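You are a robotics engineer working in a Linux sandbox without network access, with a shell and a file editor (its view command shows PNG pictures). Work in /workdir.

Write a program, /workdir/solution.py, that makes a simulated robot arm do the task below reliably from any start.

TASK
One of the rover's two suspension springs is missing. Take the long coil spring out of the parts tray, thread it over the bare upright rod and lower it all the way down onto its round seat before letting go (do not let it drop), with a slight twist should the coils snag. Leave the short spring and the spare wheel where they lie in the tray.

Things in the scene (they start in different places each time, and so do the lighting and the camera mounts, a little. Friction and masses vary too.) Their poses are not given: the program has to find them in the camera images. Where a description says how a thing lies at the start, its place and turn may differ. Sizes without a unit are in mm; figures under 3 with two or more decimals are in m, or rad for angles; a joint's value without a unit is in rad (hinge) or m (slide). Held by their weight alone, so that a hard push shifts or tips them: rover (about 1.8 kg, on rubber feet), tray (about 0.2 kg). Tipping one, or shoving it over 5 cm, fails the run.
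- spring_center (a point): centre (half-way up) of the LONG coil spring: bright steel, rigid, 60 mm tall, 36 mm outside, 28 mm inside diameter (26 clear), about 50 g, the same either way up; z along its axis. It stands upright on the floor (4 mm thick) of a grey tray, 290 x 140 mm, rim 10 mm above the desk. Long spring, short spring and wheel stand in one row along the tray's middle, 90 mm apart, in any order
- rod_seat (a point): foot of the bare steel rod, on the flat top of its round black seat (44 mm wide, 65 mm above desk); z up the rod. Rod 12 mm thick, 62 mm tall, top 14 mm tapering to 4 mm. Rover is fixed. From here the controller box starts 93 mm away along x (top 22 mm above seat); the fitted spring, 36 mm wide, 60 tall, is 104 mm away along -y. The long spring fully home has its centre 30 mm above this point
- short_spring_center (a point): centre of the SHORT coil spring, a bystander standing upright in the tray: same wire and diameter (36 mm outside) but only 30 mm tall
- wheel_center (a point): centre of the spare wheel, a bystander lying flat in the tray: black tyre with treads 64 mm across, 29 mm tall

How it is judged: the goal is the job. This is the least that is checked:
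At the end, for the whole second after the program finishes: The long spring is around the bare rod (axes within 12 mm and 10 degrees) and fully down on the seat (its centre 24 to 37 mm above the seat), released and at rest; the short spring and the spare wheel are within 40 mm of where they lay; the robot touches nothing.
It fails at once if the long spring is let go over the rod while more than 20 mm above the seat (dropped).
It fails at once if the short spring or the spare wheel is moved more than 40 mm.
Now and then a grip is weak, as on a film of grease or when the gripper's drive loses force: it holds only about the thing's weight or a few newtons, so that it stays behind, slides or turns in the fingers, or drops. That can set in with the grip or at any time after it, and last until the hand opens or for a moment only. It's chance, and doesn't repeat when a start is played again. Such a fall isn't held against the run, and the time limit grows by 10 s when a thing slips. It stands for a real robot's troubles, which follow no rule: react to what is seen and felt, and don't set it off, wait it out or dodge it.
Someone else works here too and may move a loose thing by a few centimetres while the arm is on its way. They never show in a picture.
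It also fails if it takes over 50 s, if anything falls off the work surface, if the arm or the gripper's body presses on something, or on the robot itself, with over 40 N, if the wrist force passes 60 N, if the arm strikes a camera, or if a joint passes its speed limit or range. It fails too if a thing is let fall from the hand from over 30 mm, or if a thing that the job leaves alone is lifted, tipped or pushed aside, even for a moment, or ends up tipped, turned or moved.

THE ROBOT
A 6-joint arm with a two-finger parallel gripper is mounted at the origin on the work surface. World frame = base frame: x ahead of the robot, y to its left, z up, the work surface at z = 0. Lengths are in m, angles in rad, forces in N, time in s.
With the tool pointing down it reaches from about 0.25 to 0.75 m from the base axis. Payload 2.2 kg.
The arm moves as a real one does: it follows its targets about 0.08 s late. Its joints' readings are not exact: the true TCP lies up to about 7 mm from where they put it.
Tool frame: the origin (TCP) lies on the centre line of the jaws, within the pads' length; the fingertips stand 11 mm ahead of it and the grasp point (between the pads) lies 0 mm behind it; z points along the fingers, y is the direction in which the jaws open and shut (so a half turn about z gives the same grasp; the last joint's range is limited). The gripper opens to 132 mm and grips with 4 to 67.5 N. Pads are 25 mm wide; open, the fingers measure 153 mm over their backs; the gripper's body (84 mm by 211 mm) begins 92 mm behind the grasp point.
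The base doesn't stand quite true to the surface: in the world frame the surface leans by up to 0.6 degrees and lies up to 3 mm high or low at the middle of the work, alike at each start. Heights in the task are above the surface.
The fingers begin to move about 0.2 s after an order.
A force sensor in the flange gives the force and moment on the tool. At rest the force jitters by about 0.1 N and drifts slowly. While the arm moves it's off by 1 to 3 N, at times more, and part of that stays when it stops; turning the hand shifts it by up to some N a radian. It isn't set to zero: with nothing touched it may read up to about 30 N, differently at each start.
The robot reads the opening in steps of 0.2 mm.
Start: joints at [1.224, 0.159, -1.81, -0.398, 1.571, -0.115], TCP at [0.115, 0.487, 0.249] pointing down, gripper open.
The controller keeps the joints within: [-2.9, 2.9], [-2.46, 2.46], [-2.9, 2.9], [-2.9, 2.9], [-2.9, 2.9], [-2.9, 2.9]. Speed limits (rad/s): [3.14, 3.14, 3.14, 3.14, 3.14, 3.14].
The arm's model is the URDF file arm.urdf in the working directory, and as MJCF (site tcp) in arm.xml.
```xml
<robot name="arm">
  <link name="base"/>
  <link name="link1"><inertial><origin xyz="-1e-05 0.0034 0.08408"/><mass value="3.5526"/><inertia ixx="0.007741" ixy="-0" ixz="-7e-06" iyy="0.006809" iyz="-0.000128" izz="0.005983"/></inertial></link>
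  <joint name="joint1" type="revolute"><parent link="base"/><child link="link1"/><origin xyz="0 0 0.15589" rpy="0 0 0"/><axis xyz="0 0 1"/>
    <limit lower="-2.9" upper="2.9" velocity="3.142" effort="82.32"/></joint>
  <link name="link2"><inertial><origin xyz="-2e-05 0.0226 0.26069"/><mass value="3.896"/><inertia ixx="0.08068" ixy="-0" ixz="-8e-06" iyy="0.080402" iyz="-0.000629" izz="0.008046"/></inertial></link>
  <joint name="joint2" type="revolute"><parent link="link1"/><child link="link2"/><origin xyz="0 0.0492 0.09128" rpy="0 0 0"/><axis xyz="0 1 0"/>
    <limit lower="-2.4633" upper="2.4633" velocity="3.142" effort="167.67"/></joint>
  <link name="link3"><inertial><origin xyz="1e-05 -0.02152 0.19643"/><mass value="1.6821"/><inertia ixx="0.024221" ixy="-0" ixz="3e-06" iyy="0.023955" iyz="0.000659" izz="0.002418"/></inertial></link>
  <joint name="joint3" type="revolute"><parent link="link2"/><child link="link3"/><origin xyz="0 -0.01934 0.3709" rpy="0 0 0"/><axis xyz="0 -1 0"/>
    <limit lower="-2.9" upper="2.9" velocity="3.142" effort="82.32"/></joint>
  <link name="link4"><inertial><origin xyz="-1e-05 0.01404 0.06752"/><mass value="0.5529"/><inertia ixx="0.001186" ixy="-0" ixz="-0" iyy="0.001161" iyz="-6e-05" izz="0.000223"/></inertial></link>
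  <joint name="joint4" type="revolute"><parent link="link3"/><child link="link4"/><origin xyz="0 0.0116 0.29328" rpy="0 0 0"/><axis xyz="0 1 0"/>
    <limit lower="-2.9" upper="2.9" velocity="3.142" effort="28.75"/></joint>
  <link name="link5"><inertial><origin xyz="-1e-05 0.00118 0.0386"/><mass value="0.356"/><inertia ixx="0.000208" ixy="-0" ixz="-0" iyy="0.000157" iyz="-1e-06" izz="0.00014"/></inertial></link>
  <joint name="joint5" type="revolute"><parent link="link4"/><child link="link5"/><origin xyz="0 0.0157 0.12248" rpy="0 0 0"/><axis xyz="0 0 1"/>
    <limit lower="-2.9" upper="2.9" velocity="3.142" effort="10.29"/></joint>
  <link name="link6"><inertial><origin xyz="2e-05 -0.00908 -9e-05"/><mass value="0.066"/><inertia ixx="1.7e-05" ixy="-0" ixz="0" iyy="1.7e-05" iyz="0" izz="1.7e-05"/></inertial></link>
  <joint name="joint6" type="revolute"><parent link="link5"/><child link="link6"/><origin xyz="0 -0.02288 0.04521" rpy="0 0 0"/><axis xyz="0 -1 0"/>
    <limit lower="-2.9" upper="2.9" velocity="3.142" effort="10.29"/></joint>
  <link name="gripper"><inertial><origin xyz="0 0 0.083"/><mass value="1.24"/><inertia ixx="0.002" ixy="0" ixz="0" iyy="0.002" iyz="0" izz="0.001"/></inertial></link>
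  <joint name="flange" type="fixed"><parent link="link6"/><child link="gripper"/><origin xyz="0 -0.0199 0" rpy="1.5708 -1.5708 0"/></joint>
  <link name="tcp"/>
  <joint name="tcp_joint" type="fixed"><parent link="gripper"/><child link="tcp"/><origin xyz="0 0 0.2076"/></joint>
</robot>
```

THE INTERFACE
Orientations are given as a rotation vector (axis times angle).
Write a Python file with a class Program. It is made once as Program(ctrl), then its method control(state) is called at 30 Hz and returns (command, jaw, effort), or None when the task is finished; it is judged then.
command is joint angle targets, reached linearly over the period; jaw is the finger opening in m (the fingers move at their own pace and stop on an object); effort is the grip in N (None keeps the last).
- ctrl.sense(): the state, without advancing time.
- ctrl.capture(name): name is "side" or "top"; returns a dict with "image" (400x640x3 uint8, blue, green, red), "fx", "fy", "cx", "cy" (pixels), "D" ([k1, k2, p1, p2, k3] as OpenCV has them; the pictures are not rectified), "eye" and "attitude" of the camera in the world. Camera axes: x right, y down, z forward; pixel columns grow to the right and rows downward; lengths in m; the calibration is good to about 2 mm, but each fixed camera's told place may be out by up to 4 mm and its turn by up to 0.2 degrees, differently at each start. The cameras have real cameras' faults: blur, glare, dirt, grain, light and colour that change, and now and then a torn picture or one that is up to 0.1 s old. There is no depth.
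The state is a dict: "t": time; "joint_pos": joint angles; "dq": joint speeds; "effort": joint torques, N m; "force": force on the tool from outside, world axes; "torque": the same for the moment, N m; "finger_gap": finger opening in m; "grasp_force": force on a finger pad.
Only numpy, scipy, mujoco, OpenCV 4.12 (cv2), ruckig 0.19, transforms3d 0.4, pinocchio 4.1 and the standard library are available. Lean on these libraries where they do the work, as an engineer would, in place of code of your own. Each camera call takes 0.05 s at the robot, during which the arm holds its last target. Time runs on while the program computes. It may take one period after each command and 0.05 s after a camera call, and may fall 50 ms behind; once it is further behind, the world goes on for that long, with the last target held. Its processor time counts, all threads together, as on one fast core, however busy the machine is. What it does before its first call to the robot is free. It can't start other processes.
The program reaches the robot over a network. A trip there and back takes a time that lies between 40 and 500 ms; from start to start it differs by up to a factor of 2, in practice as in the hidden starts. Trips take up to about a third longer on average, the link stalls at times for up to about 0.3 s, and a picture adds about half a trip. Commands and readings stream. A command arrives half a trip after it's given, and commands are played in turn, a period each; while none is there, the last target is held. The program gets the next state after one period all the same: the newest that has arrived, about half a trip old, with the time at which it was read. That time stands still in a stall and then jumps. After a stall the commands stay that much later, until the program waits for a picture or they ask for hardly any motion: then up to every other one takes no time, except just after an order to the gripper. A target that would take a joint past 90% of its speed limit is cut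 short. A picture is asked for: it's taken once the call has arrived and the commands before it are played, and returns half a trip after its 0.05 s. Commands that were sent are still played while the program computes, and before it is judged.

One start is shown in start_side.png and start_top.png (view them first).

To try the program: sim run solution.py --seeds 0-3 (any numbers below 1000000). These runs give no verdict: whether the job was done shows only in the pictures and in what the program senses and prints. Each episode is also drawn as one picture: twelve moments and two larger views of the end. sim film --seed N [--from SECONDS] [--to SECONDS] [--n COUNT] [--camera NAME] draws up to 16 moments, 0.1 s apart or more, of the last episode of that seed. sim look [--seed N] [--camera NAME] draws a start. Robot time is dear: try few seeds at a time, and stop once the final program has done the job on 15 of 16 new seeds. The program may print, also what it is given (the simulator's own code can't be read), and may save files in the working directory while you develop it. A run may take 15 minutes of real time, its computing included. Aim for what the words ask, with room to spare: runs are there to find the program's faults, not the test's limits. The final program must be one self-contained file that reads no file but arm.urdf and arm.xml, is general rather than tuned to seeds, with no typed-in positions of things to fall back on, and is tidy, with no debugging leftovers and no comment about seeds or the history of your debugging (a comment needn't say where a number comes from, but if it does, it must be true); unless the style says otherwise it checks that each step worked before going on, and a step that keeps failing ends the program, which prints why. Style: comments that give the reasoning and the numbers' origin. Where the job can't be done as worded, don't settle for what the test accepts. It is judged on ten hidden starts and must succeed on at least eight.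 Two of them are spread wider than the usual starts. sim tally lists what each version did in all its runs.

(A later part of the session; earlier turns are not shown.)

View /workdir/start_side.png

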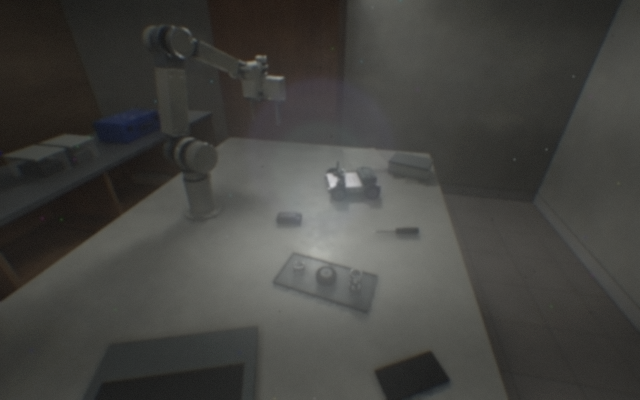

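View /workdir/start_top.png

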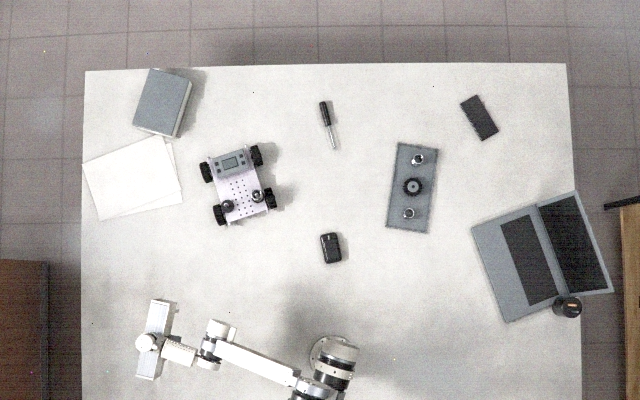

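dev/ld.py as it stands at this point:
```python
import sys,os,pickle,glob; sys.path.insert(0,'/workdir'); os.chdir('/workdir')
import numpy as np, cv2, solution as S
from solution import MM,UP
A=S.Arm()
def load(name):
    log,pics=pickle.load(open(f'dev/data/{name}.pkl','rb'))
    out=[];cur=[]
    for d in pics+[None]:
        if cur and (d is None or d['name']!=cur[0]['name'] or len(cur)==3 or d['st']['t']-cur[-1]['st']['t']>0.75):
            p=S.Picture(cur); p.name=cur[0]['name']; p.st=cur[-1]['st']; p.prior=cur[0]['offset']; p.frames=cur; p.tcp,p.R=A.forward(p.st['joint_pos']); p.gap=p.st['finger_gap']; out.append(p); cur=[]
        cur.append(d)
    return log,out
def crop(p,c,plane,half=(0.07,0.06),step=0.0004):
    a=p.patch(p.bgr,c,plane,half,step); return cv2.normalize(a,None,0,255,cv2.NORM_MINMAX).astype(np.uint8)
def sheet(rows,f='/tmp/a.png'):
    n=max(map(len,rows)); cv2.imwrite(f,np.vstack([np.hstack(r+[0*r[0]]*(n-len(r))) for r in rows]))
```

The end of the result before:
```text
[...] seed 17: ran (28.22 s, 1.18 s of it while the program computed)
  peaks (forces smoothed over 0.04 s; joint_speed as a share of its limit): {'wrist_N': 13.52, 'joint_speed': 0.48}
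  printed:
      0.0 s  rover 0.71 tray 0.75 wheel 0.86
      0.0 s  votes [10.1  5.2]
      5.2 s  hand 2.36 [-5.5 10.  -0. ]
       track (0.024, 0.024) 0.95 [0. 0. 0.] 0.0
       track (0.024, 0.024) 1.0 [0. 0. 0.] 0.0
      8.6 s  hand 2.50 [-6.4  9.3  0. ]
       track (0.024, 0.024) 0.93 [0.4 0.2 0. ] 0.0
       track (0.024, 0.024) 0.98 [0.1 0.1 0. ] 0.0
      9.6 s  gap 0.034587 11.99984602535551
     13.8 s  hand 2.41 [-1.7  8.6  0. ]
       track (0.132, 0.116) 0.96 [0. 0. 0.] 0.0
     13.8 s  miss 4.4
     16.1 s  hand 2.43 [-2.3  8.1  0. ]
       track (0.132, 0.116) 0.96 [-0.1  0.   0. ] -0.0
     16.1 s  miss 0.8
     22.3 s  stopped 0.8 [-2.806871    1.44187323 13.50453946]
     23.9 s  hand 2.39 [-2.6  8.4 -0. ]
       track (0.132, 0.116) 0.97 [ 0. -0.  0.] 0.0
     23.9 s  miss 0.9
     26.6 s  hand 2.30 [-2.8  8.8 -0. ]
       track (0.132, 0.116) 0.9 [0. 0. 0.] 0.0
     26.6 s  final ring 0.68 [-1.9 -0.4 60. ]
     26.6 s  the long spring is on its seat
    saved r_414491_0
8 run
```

```bash
cd /workdir; cat > dev/c2.py <<'E'
from ld import *
log,P=load('r_43547_0')
for st,q,j in log[::4]:
    if 16.5<st['t']<20.6: print(round(st['t'],2),round(st['finger_gap']*1000,1),round(st['grasp_force'],1),st['force'].round(1),(A.forward(st['joint_pos'])[0]*1000).round(1))
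for f in sorted(glob.glob('dev/data/r_*.pkl'),key=os.path.getmtime):
    log,_=pickle.load(open(f,'rb'))
    i=[k for k in range(1,len(log)) if log[k][2]>0 and log[k-1][2]==0]
    H=[s for s,q,j in log if j==0]; H=H[25:]
    if i and H: k=i[-1]; print(os.path.basename(f),'release Fz %.1f'%(log[k][0]['force'][2]-log[min(k+18,len(log)-1)][0]['force'][2]),'grip min %.1f'%min(s['grasp_force'] for s in H),'gap',sorted({round(s['finger_gap']*1000,1) for s in H})[:6])
E
python dev/c2.py
```

View /workdir/pics/film_31_13.png

```text
16.59 34.0 12.0 [  4.4   3.  -22.2] [676.3 -84.7 118.5]
16.73 34.0 12.0 [  4.5   3.5 -21.7] [676.6 -84.8 117.9]
16.86 34.0 12.0 [  4.7   3.1 -21.7] [676.6 -84.8 117.4]
16.98 34.0 12.0 [  4.9   3.  -21.6] [676.5 -84.8 116.2]
17.13 34.0 12.0 [  4.6   3.1 -21.3] [676.5 -84.8 115. ]
17.26 34.0 12.0 [  4.5   3.  -21.6] [676.5 -84.8 114. ]
17.39 34.0 12.0 [  4.8   2.5 -21.7] [676.5 -84.7 113. ]
17.51 34.0 12.0 [  4.4   2.2 -22.2] [676.5 -84.8 112. ]
17.66 34.0 12.0 [  4.    2.9 -22.2] [676.5 -84.8 110.8]
17.79 34.0 12.0 [  4.1   2.9 -22. ] [676.5 -84.8 109.7]
17.93 34.0 12.0 [  4.3   3.3 -21.9] [676.5 -84.8 108.7]
18.06 34.0 12.0 [  4.7   3.  -21.9] [676.5 -84.8 107.6]
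18.2 34.0 12.0 [  4.4   2.9 -22.1] [676.5 -84.8 106.4]
18.32 34.0 12.0 [  4.7   2.7 -21.6] [676.5 -84.8 105.5]
18.46 34.0 12.0 [  4.5   2.7 -21.7] [676.5 -84.8 104.4]
18.58 34.0 12.0 [  4.3   2.9 -19.7] [676.6 -84.8 103.6]
18.73 34.0 12.0 [  4.3   3.1 -19.6] [676.7 -84.9 102.7]
18.86 34.0 12.0 [  4.7   3.2 -19.8] [676.7 -84.9 101.6]
18.99 34.0 12.0 [  4.9   2.3 -20. ] [676.7 -84.9 100.4]
19.12 34.0 12.0 [  5.    2.4 -19.7] [676.6 -84.8  99.2]
19.27 34.0 12.0 [  4.6   2.9 -20. ] [676.5 -84.8  98.1]
19.39 34.0 12.0 [  4.6   3.  -20.1] [676.5 -84.8  97.1]
19.52 34.0 12.0 [  5.    2.5 -20. ] [676.5 -84.8  96. ]
19.65 34.0 12.0 [  4.8   3.2 -19.6] [676.5 -84.8  95. ]
19.79 34.0 12.0 [  4.4   3.2 -19.7] [676.5 -84.8  93.9]
19.93 34.0 12.0 [  3.5   3.2 -15.3] [677.  -84.8  93.7]
20.07 34.0 12.0 [  3.2   3.3 -13.7] [677.4 -84.9  93.6]
20.19 34.0 12.0 [  3.2   3.4 -13.5] [677.4 -84.9  93.6]
20.32 34.0 12.0 [  3.1   3.5 -13.6] [677.4 -84.9  93.6]
20.45 34.0 12.0 [  3.    3.5 -13.5] [677.4 -84.9  93.6]
r_336093_0.pkl release Fz 9.6 grip min 12.0 gap [35.0]
r_270768_0.pkl release Fz 11.7 grip min 12.0 gap [34.8]
r_43547_0.pkl release Fz 7.3 grip min 12.0 gap [34.0]
r_780654_0.pkl release Fz 8.0 grip min 12.0 gap [35.0]
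r_336093_1.pkl release Fz 9.6 grip min 12.0 gap [35.0]
r_230923_1.pkl release Fz 12.6 grip min 12.0 gap [34.8]
r_286252_0.pkl release Fz 7.7 grip min 4.4 gap [34.0, 34.2]
r_916729_0.pkl release Fz 21.4 grip min 11.8 gap [34.6]
r_134981_0.pkl release Fz 25.1 grip min 12.0 gap [34.8, 35.0]
r_539947_0.pkl release Fz 17.3 grip min 12.0 gap [34.0]
r_916729_1.pkl release Fz 12.9 grip min 0.0 gap [34.6, 38.0, 46.5, 54.2, 59.9, 62.0]
r_134981_1.pkl release Fz 7.8 grip min 3.2 gap [34.8, 35.2, 40.3, 50.7, 57.5, 60.9]
r_803687_0.pkl release Fz 0.2 grip min 0.0 gap [34.8, 35.0, 42.3, 50.5, 58.8, 61.6]
r_539947_1.pkl release Fz 9.2 grip min 0.0 gap [34.0, 34.2, 34.4, 35.0, 35.2, 57.5]
r_109986_0.pkl release Fz 12.3 grip min 12.0 gap [34.6]
r_33601_0.pkl release Fz 7.9 grip min 12.0 gap [34.4]
r_893683_0.pkl release Fz 11.1 grip min 12.0 gap [34.8]
r_890864_0.pkl release Fz 8.6 grip min 12.0 gap [34.0]
r_421678_0.pkl release Fz 10.5 grip min 12.0 gap [34.8]
r_623173_0.pkl release Fz 10.4 grip min 12.0 gap [35.0]
r_731990_0.pkl release Fz 9.4 grip min 12.0 gap [34.6]
r_414491_0.pkl release Fz 12.2 grip min 12.0 gap [34.6]
```

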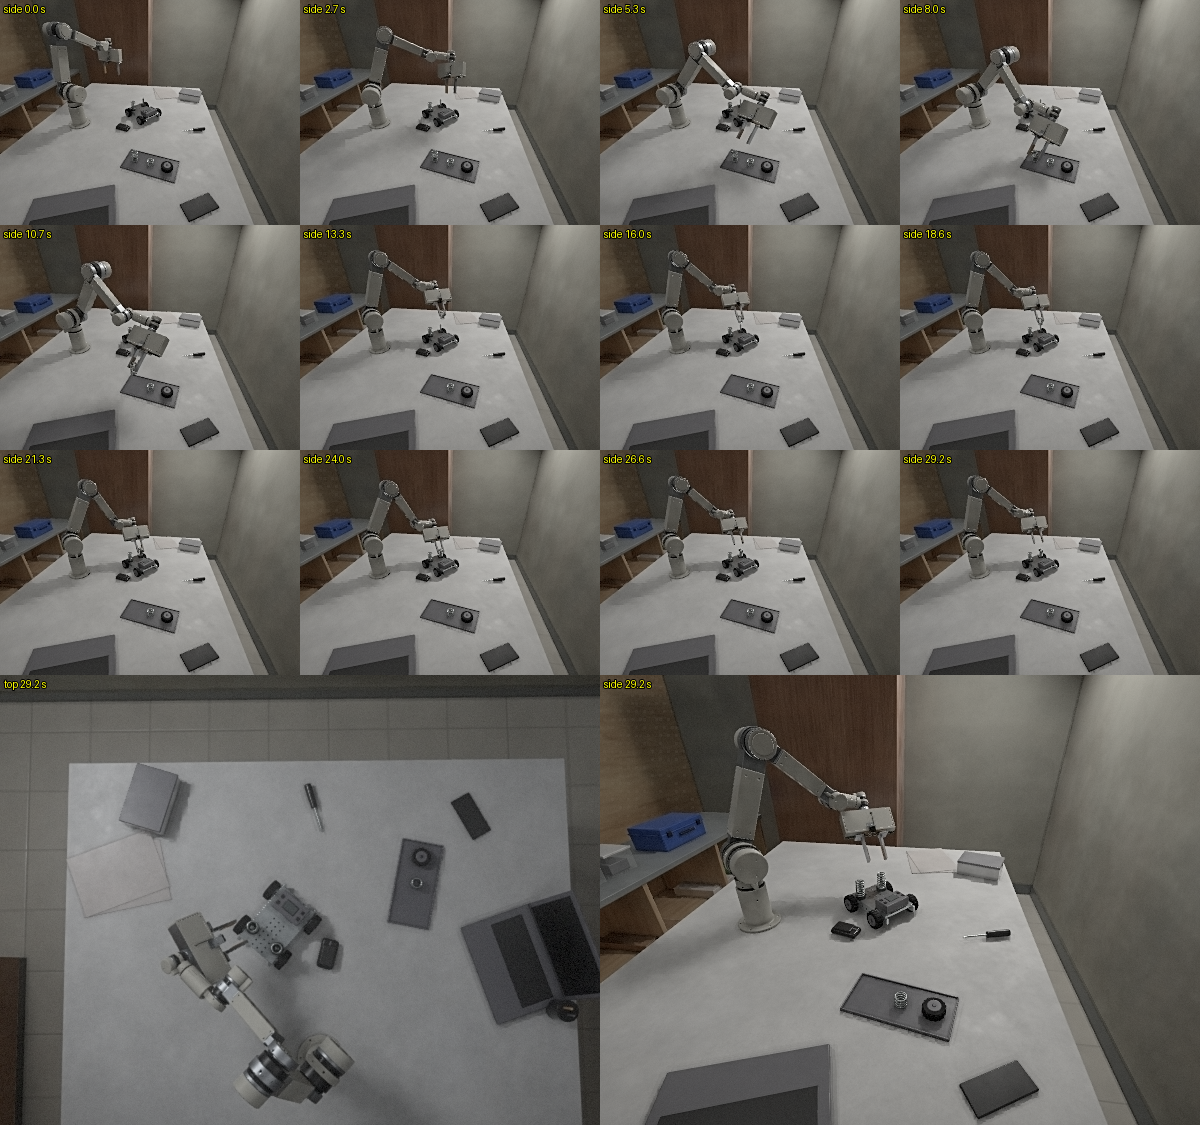

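```bash
cd /workdir; cat > dev/c2.py <<'E'
from ld import *
log,P=load('r_286252_0')
k=[i for i,(s,q,j) in enumerate(log) if j==0 and s['t']>10 and s['grasp_force']<11]
for st,q,j in log[k[0]-3:k[-1]+5]:
    print(round(st['t'],2),round(st['finger_gap']*1000,1),round(st['grasp_force'],1),st['force'].round(1),(A.forward(st['joint_pos'])[0]*1000).round(1))
# hand score when the prior is wrong
for n in ('r_109986_0','r_421678_0','r_890864_0','r_43547_0'):
    log,P=load(n); print(n,[round(S.find_hand(p,p.tcp,p.R,p.gap,p.prior+d,0.016)[0],2) for p in P[2:5] for d in ([0.035,0,0],[0,0.04,0])])
E
python dev/c2.py; cat solution.py | sed -n '/^class Program/,$p'
```

```text
11.13 34.2 12.0 [-9.8  3.6 -3.3] [557.5 175.6 201.2]
11.17 34.2 12.0 [-9.8  3.  -3.2] [558.7 172.9 201.6]
11.2 34.2 12.0 [-9.7  3.1 -4. ] [560.3 168.9 202. ]
11.23 34.2 6.2 [-9.9  3.2 -3.4] [562.4 163.4 202.6]
11.27 34.2 4.8 [-9.1  2.8 -3. ] [564.9 156.8 203.2]
11.3 34.2 4.5 [-9.8  2.7 -3.7] [567.6 149.2 204. ]
11.34 34.2 4.4 [-10.9   3.1  -4. ] [571.3 138.3 204.7]
11.37 34.2 4.4 [-11.    3.7  -3.4] [573.7 131.1 205.1]
11.4 34.0 12.0 [-9.4  4.  -4. ] [576.8 120.4 205.2]
11.43 34.0 12.0 [-9.3  3.3 -4.4] [580.  108.7 205.3]
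11.47 34.0 12.0 [-8.   2.9 -4.8] [583.2  96.  205.3]
11.49 34.0 12.0 [-7.   2.9 -4.9] [585.5  85.8 205.3]
r_109986_0 [0.38, 1.03, 0.65, 1.27, 1.16, 1.43]
r_421678_0 [0.52, 1.47, 0.98, 1.41, 1.31, 1.56]
r_890864_0 [0.8, 1.0, 0.8, 0.71, 1.15, 1.22]
r_43547_0 [0.6, 0.98, 0.68, 0.79, 1.05, 0.74]
class Program:
    """The job is one generator; each `yield` lets a control period pass."""

    def __init__(self, ctrl):
        self.ctrl = ctrl
        self.arm = Arm()
        self.rover_templates = turned(paint(ROVER, COARSE), 360)
        self.tray_templates = turned(paint(TRAY, COARSE), 180)
        self.state = self.q = None
        self.held = None  # the spring's foot in the tool frame
        self.jaw = OPENING
        self.offset = np.zeros(3)
        self.steps = self.job()

    def control(self, state):
        self.state = state
        if self.q is None:
            self.q = np.array(state["joint_pos"])
        try:
            next(self.steps)
        except StopIteration:
            return None
        return self.q, self.jaw, GRIP

    def say(self, text):
        print(f"{self.state['t']:5.1f} s  {text}")

    # -- motion

    def wait(self, seconds):
        for _ in range(round(seconds / PERIOD)):
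            yield

    def wait_until(self, done, seconds):
        for _ in range(round(seconds / PERIOD)):
            if done():
                return True
            yield
        return False

    def arrived(self):
        # Joint friction leaves up to about 0.003 rad between target and reading.
        return abs(self.state["joint_pos"] - self.q).max() < 0.004 and abs(self.state["dq"]).max() < 0.015

    def settle(self):
        yield from self.wait(0.1)
        yield from self.wait_until(self.arrived, 0.8)

    def resting_force(self):
        yield from self.settle()
        readings = []
        for _ in range(4):
            readings.append(self.state["force"])
            yield
        return np.mean(readings, axis=0)

    def target(self):
        return self.arm.forward(self.q)

    def measured(self):
        return self.arm.forward(self.state["joint_pos"])[0]

    def aim(self, tcp, rotation):
        q = self.arm.inverse(tcp, rotation, self.q)
        if q is None:
            raise Failure(f"cannot reach {tcp.round(3)}")
        self.q = q

    def swing(self, goal, speed):
        """Move in joint space, lifting the shoulder on the way so that the TCP does not sag."""
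        start = self.q
        ways = np.linspace(0, 1, 21)
        x, y, z = np.array([self.arm.forward(start + s * (goal - start))[0] for s in ways]).T
        sag = (min(z[0], z[-1]) - z) / np.hypot(x, y)
        lift = max(0, np.max(sag[1:-1] / (ways * (1 - ways))[1:-1]))
        for s in profile(abs(goal - start).max() + lift, speed, 1.8 * speed):
            self.q = start + s * (goal - start)
            self.q[1] -= lift * s * (1 - s)
            yield

    def line(self, tcp, speed=0.15, stop=lambda: False, twist=0.0):
        """Move straight to an arm position, twisting about the vertical; False if `stop` cut it short."""
        start, rotation = self.target()
        for s in profile(max(np.linalg.norm(tcp - start), 0.2 * abs(twist)), speed, 0.5):
            if stop():
                return False
            self.aim(start + s * (tcp - start), Rotation.from_rotvec(s * twist * UP).as_matrix() @ rotation)
            yield
        return True

    def feel(self, tcp, speed, rest, limit):
        """Move until the force is `limit` away from rest; return its peak, or None if it never was.

        The readings trail the commands by about 0.3 s, so the arm is then taken back to
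        where the force was read, and 1.2 mm more, which its joints' friction swallows.
        """
        pushes = []

        def stop():
            pushes.append(self.state["force"] - rest)
            return np.linalg.norm(pushes[-1]) > limit or self.lost()

        direction = tcp - self.target()[0]
        if (yield from self.line(tcp, speed, stop)):
            yield from self.wait_until(lambda: stop() or self.arrived(), 1.0)
        self.check_hold()
        if not stop():
            return None
        direction /= np.linalg.norm(direction) + 1e-9
        here = self.target()[0]
        overrun = (here - self.measured()) @ direction
        for _ in itertools.chain(self.line(here - (overrun + 1.2 * MM) * direction), self.wait(0.2)):
            pushes.append(self.state["force"] - rest)
            yield
        return max(pushes, key=np.linalg.norm)

    def travel(self, tcp, rotation, speed):
        """Straight up to the carrying height, then across to above an arm position."""
        here = self.target()[0]
        if here[2] < CARRY:
            yield from self.line(with_z(here, CARRY), 0.15, self.lost)
        self.check_hold()
        goal = self.arm.posture(with_z(tcp, CARRY), rotation)
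        if goal is None:
            raise Failure(f"cannot reach {tcp.round(3)}")
        yield from self.swing(goal, speed)
        self.check_hold()

    def open_hand(self):
        self.jaw = OPENING
        if not (yield from self.wait_until(lambda: self.state["finger_gap"] > OPENING - 4 * MM, 2.0)):
            raise Failure("the hand does not open")

    def gap_fits(self):
        return HELD_GAP[0] < self.state["finger_gap"] < HELD_GAP[1]

    def lost(self):
        return self.held is not None and not self.gap_fits()

    def check_hold(self):
        if self.lost():
            raise Retry("the spring slipped out of the fingers")

    def choose_attitude(self, options, ground):
        """Of the (seen TCP, attitude, cost), the best that is within reach and keeps clear.

        Room up to 15 mm is worth having, as heights are uncertain by about 10 mm.
        """
        obstacles = self.obstacles(ground)
        rated = []
        for tcp, rotation, cost in options:
            q = self.arm.posture(tcp, rotation)
            above = with_z(tcp - STANDOFF * pointing(rotation), CARRY)
            if q is not None and self.arm.posture(above, rotation) is not None:
                room = self.arm.clearance(q, obstacles)
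                if room > 2 * MM:
                    rated.append((cost + max(0, 15 * MM - room) / (5 * MM), rotation))
        if not rated:
            raise Failure(f"no way for the hand to get at {options[0][0].round(3)}")
        return min(rated, key=lambda option: option[0])[1]

    def upright_attitude(self, foot, flipped):
        """About square to the arm's plane, where the wrist alone gives the tilt.

        The hand leans away from the top camera at the rod, where the view matters
        most, and to the same side elsewhere, which saves turning it on the way.
        """
        side = np.sign(self.rover.found.centre[1] - self.first.eye[1])
        square = np.arctan2(foot[1], foot[0]) - side * np.pi / 2
        return self.choose_attitude([(foot + GRASP_HEIGHT * UP, attitude(square + turn, flipped), abs(turn))
                                     for turn in np.radians(np.arange(-180, 180, 15))], foot[2])

    # -- looking

    def picture(self, camera):
        return Picture([self.ctrl.capture(camera) for _ in range(3)])

    def look(self):
        """A top picture with the arm at rest; measures the offset and marks what the arm hides."""
        for _ in range(2):
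            yield from self.settle()
            pic = self.picture("top")
            self.state = self.ctrl.sense()
            self.check_hold()
            tcp, rotation = self.arm.forward(self.state["joint_pos"])
            # The first search covers both errors; later ones only how the arm's varies.
            reach = 16 * MM if self.offset.any() else 26 * MM
            score, offset = find_hand(pic, tcp, rotation, self.state["finger_gap"], self.offset, reach)
            self.say(f"hand {score:.2f} {(offset / MM).round(1)}")
            if score > 1.2:
                self.offset = offset
                pic.hide([hull + offset for hull in self.arm.hulls(self.state["joint_pos"], self.held is not None)])
                return pic
        raise Failure("cannot make out the hand in the top picture")

    def seat(self):
        pose = self.rover.pose
        return with_z(pose.centre + np.array(BARE_SEAT) * MM @ axes(pose.yaw), SEAT_TOP)

    def obstacles(self, ground):
        """Points on what the hand must miss, above the height of the ground it works on."""
        disc = np.array([r * heading(a) for r in (0.5, 1) for a in np.linspace(0, 2 * np.pi, 24)])
        points = np.vstack([top_points(ROVER, self.rover.pose),
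                            self.seat() + ROD_LENGTH * UP + 6 * MM * disc,
                            with_z(self.wheel.centre, 33 * MM) + 32 * MM * disc,
                            self.short.centre + SPRING_RADIUS * disc])
        return points[points[:, 2] > ground + 2 * MM]

    def ground(self, point):
        """Height of what a spring at this place rests on."""
        in_tray = height_of(TRAY, self.tray.pose, point) > 0
        return max(height_of(ROVER, self.rover.pose, point), in_tray * TRAY_FLOOR)

    def follow(self, pic):
        """Update tray, bystanders and spring; return how well the spring matched."""
        before = self.tray.pose
        self.tray.update(pic)
        for part in (self.wheel, self.short, self.spring):
            if height_of(TRAY, before, part.centre):
                moved = self.tray.centre + axes(before.yaw) @ (part.centre - before.centre) @ axes(self.tray.pose.yaw)
                part.pose = Pose(with_z(moved, part.centre[2]), part.pose.yaw)
        self.wheel.update(pic)
        score = self.spring.update(pic, (self.wheel, self.short))
        self.short.update(pic, (self.wheel, self.spring))
        return score

    def survey(self):
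        """Find the rover, the tray and the three parts, and which spring is the long one."""
        for _ in range(3):
            self.first = top = self.picture("top")
            side = self.picture("side")
            rover_score, rover = locate(top, ROVER, self.rover_templates)
            tray_score, tray = locate(top, TRAY, self.tray_templates)
            slots = [tray.centre + k * SLOT_PITCH * heading(tray.yaw) for k in (-1, 0, 1)]
            wheel_score, wheel = max((find_wheel(top, s, 12 * MM) for s in slots), key=lambda w: w[0])
            rings = [find_ring(top, with_z(slot, 50 * MM), 15 * MM)[1]
                     for slot in slots if flat_distance(slot, wheel) > SLOT_PITCH / 2]
            self.say(f"rover {rover_score:.2f} tray {tray_score:.2f} wheel {wheel_score:.2f}")
            if min(rover_score, tray_score, wheel_score) < 0.35:
                why = "cannot make out the rover, the tray and the wheel"
                continue
            register_side(side, tray, wheel)
            first, second = (upper_half_contrast(side, tray, ring) for ring in rings)
            votes = parallax_vote(top, tray, wheel, rings), 2 * np.log(first / second)
            self.say(f"votes {np.round(votes, 1)}")
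            odds = np.clip(votes, -5, 5).sum()
            if abs(odds) < 1:
                why = "cannot tell the long spring from the short one"
                continue
            long, short = rings if odds > 0 else rings[::-1]
            self.rover, self.tray = Tracked(top, rover, ROVER.half, TURNS), Tracked(top, tray, TRAY.half, TURNS)
            self.wheel = Tracked(top, Pose(wheel, 0.0), WHEEL.half)
            self.short = Tracked(top, Pose(top.at_height(short, TRAY_FLOOR + SHORT), 0.0), STANDING)
            self.spring = Tracked(top, Pose(top.at_height(long, TRAY_FLOOR + LONG), 0.0), STANDING)
            self.lying = False
            self.slot = axes(tray.yaw) @ (self.spring.centre - tray.centre)
            return
        raise Failure(why)

    # -- the steps

    def grip(self):
        self.jaw = 0.0
        yield from self.wait_until(lambda: self.state["finger_gap"] < HELD_GAP[1], 1.5)
        yield from self.wait(0.15)
        firm = yield from self.wait_until(lambda: self.state["grasp_force"] > 0.7 * GRIP, 0.5)
        self.say(f"gap {self.state['finger_gap']} {self.state['grasp_force']}")
        if not self.gap_fits():
            raise Retry("the fingers did not close on the spring")
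        return firm

    def grip_firmly(self):
        for _ in range(3):
            if (yield from self.grip()):
                return
            self.say("the pads report a weak grip; gripping again")
            yield from self.open_hand()
        raise Failure("the gripper does not reach its force")

    def foot(self, rotation):
        """Centre of the spring's end that will go down on the seat, for a hand with this attitude."""
        return self.spring.centre + (LONG / 2 * pointing(rotation) if self.lying else -LONG * UP)

    def grasp_point(self, rotation):
        if self.lying:
            return self.foot(rotation) - GRASP_HEIGHT * pointing(rotation)
        return self.foot(rotation) + GRASP_HEIGHT * UP + GRASP_DEPTH * pointing(rotation)

    def grasp_attitude(self):
        if not self.lying:
            return self.upright_attitude(self.spring.centre - LONG * UP, False)
        # Along its axis: swinging the hand over to the opposite tilt then stands it up.
        # Taken flipped, it ends with the bracket on top, which leaves more room at the rover.
        rotations = [(attitude(self.spring.pose.yaw + turn, flipped), 0.0 if flipped else 0.5)
                     for turn in (0, np.pi) for flipped in (True, False)]
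        return self.choose_attitude([(self.grasp_point(r), r, cost) for r, cost in rotations],
                                    self.ground(self.spring.centre))

    def reach_around(self, rotation):
        """Bring the open fingers either side of the spring; False if the plan no longer fits."""
        def grasp():
            return self.grasp_point(rotation) - self.offset

        standoff = STANDOFF * (UP - pointing(rotation))
        yield from self.travel(grasp() + standoff, rotation, 1.5)
        yield from self.line(grasp() + standoff, 0.25)
        if self.follow((yield from self.look())) < SEEN:
            raise Retry("the spring is not where it was")
        q = self.arm.posture(self.grasp_point(rotation), rotation)
        if q is None or self.arm.clearance(q, self.obstacles(self.ground(self.spring.centre))) < 2 * MM:
            return False
        rest = self.state["force"]
        yield from self.line(grasp() + standoff)
        if self.lying:
            # Its middle is only 17 mm up, as is the TCP above the fingertips: feel for the ground.
            if (yield from self.feel(grasp() + 18 * MM * UP, 0.06, rest, BUMP)) is not None:
                return False
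            rest = yield from self.resting_force()
            yield from self.feel(grasp() - DOUBT * UP, 0.008, rest, TOUCH)
            yield from self.line(self.target()[0] + 2 * MM * UP)
            return True
        bumped = (yield from self.feel(grasp(), 0.08, rest, BUMP)) is not None
        expected, offset = self.spring.centre, self.offset
        self.follow((yield from self.look()))
        if bumped or flat_distance(expected, self.spring.centre) > 8 * MM:
            return False
        self.offset = (self.offset + offset) / 2  # two measurements at nearly one place
        yield from self.line(grasp())
        return True

    def pick(self):
        for _ in range(3):
            rotation = self.grasp_attitude()
            if (yield from self.reach_around(rotation)):
                break
        else:
            raise Failure("cannot get the fingers around the spring")
        yield from self.grip_firmly()
        # The jaws centre the spring between them; along the pads it stays where it was.
        foot = self.foot(rotation) - self.measured() - self.offset
        if self.lying:
            foot[2] = -2.5 * MM  # from touching the ground, which is surer than the arm's height
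        self.held = rotation.T @ foot * (1, 0, 1)
        self.flipped = (rotation[2, 0] > 0) != self.lying

    def home_position(self):
        """The arm position at which the held spring would stand on the seat."""
        return self.seat() - self.target()[1] @ self.held - self.offset

    def look_at_rod(self):
        """The picture, and how far the held spring's axis is from the rod's."""
        pic = yield from self.look()
        if self.rover.update(pic) < SEEN:
            raise Failure("cannot make out the rover under the hand")
        miss = flat_distance(self.measured(), self.home_position())
        self.say(f"miss {miss / MM:.1f}")
        return pic, miss

    def align(self):
        """Bring the spring's foot 15 mm over the rod's tip, and see it on the axis from there."""
        for _ in range(4):
            _, miss = yield from self.look_at_rod()
            here, hover = self.target()[0], self.home_position() + (ROD_LENGTH + 15 * MM) * UP
            rest = self.state["force"]
            yield from self.line(with_z(hover, here[2]))
            if here[2] > hover[2] + 2 * MM:
                yield from self.feel(hover, 0.04, rest, 2 * TOUCH)
            elif miss < 4 * MM:
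                return
        raise Failure("cannot get the spring in line with the rod")

    def descend(self, home):
        """Go down to the next firm contact; return its force, or None if there is none."""
        for _ in range(4):
            rest = yield from self.resting_force()
            here, push = self.target()[0], None
            if here[2] > home[2] + DOUBT + MM:
                push = yield from self.feel(with_z(here, home[2] + DOUBT), 0.025, rest, TOUCH)
            if push is None:
                # Should a weak grip let the spring ride up, the fingertips find the seat instead.
                push = yield from self.feel(with_z(here, home[2] - 22 * MM - DOUBT), 0.008, rest, TOUCH)
            self.say(f"stopped {(self.target()[0][2] - home[2]) / MM:.1f} {push}")
            # On anything solid the overrun builds 7 N or more; less is a brush or the sensor's drift.
            if push is None or np.linalg.norm(push) > 5:
                return push
        return None

    def lower(self):
        """Thread the spring down until it stands on the seat; False if it will not go."""
        home = self.home_position()
        previous = np.inf
        for twist in np.radians((10, -20, 20, 0)):
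            push = yield from self.descend(home)
            if push is None:
                return False
            height = self.target()[0][2] - home[2]
            pic, miss = yield from self.look_at_rod()
            if miss > 9 * MM:
                return False
            sideways = with_z(push, 0)
            # A spring that has slid down in the fingers meets the seat early: a twist gains
            # nothing, and it is seen around the rod. One caught on the taper is 48 mm up or more.
            slid = height < 48 * MM - DOUBT and previous - height < 2 * MM and self.on_rod(pic)
            if (height < DOUBT or slid) and push[2] > np.linalg.norm(sideways):
                return True
            if twist:
                self.say("the coils snag; easing off with a twist")
                give = 3 * MM * sideways / max(np.linalg.norm(sideways), TOUCH)
                yield from self.line(self.target()[0] + 2 * MM * UP + give, 0.08, twist=twist)
            previous = height
        return False

    def let_go(self):
        self.held = None
        yield from self.open_hand()
        tcp, rotation = self.target()
        yield from self.line(tcp + 70 * MM * UP - 50 * MM * pointing(rotation))

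    def on_rod(self, pic):
        """Whether a spring's top coil is seen around the rod: within its 7 mm of play, and 2 more.

        Seated springs scored 0.45 or more, the bare seat and a tipped spring 0.34 or less.
        """
        score, ring = find_ring(pic, self.seat() + LONG * UP, 12 * MM)
        self.say(f"final ring {score:.2f} {((ring - self.seat()) / MM).round(1)}")
        return score > 0.38 and flat_distance(ring, self.seat()) < 9 * MM

    def put_back(self):
        """Stand the spring in its place in the tray, where it rights itself for a new grip."""
        foot = with_z(self.tray.centre + self.slot @ axes(self.tray.pose.yaw), TRAY_FLOOR)
        rotation = self.upright_attitude(foot, self.flipped)
        tcp = foot - rotation @ self.held - self.offset
        yield from self.travel(tcp, rotation, 1.2)
        yield from self.line(tcp + 50 * MM * UP)
        rest = yield from self.resting_force()
        if (yield from self.feel(tcp - 2 * DOUBT * UP, 0.015, rest, TOUCH)) is None:
            raise Failure("cannot feel the tray under the spring")
        yield from self.let_go()

    def fit(self):
        for _ in range(3):
            rotation = self.upright_attitude(self.seat(), self.flipped)
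            yield from self.travel(self.seat() - rotation @ self.held - self.offset, rotation, 0.9)
            yield from self.align()
            aimed_at = self.seat()
            if (yield from self.lower()):
                yield from self.let_go()
                pic = yield from self.look()
                self.rover.update(pic)
                if not self.on_rod(pic):
                    raise Retry("the spring is not to be seen on the rod")
                return
            if flat_distance(aimed_at, self.seat()) < 4 * MM:
                yield from self.put_back()
                raise Retry("the spring would not go down, so it has shifted in the fingers")
            self.say("the rover was moved; aiming again")
        raise Failure("the spring does not go down the rod")

    def search(self):
        """Find the spring again, with the arm out of the picture; False if it is on the rod."""
        self.held = None
        yield from self.open_hand()
        here = self.target()[0]
        yield from self.line(with_z(here, max(here[2], CARRY)), 0.25)
        yield from self.swing(self.home, 1.6)
        yield from self.settle()
        for _ in range(3):  # it may still be rolling
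            pic = self.picture("top")
            pic.hide(self.arm.hulls(self.q, False))
            self.rover.update(pic)
            if self.on_rod(pic):
                return False
            before = self.spring.centre
            if self.follow(pic) > 0.8 or self.recognise(pic, before):
                self.say(f"found it {'lying' if self.lying else 'standing'} at {self.spring.centre.round(3)}")
                return True
        raise Failure("cannot find the spring again")

    def recognise(self, pic, before):
        """Look for the spring where it was picked and wherever something new is seen."""
        fitted = self.seat() - 104 * MM * axes(self.rover.pose.yaw)[1]
        hits = []
        for place in [before, *find_new(pic, self.first, (self.rover, self.tray, self.wheel, self.short))]:
            # Each score is divided by a bound between what springs and what other things gave in trials.
            stripes, pose = fit_lying(pic, place)
            tube, middle = fit_standing(pic, place)
            bright, ring = find_ring(pic, pic.at_height(middle, self.ground(middle) + LONG), 8 * MM)
            if bright < 0.55:
                ring = pic.at_height(middle, self.ground(middle) + LONG / 2) + LONG / 2 * UP
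            centre = pic.at_height(pose.centre, self.ground(pose.centre) + SPRING_RADIUS)
            self.say(f"{place.round(3)} stripes {stripes:.3f} {centre.round(3)} {np.degrees(pose.yaw):.0f} tube {tube:.2f} ring {bright:.2f} {ring.round(3)}")
            hits.append((stripes / 0.085, True, Pose(centre, pose.yaw)))
            if all(flat_distance(ring, p) > 30 * MM for p in (fitted, self.seat(), self.short.centre, self.wheel.centre)):
                hits.append((max(tube / 0.62, bright / 0.55), False, Pose(ring, 0.0)))
        evidence, lying, pose = max(hits, key=lambda hit: hit[0])
        if evidence > 1:
            self.lying, self.spring = lying, Tracked(pic, pose, LYING if lying else STANDING)
        return evidence > 1

    def job(self):
        self.home = self.q
        try:
            self.survey()
            for _ in range(4):
                try:
                    yield from self.pick()
                    yield from self.fit()
                    break
                except Retry as why:
                    self.say(why)
                    if not (yield from self.search()):
                        break
            else:
                raise Failure("the spring got away four times")
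            self.say("the long spring is on its seat")
        except Failure as why:
            self.say(f"stopped: {why}")
```

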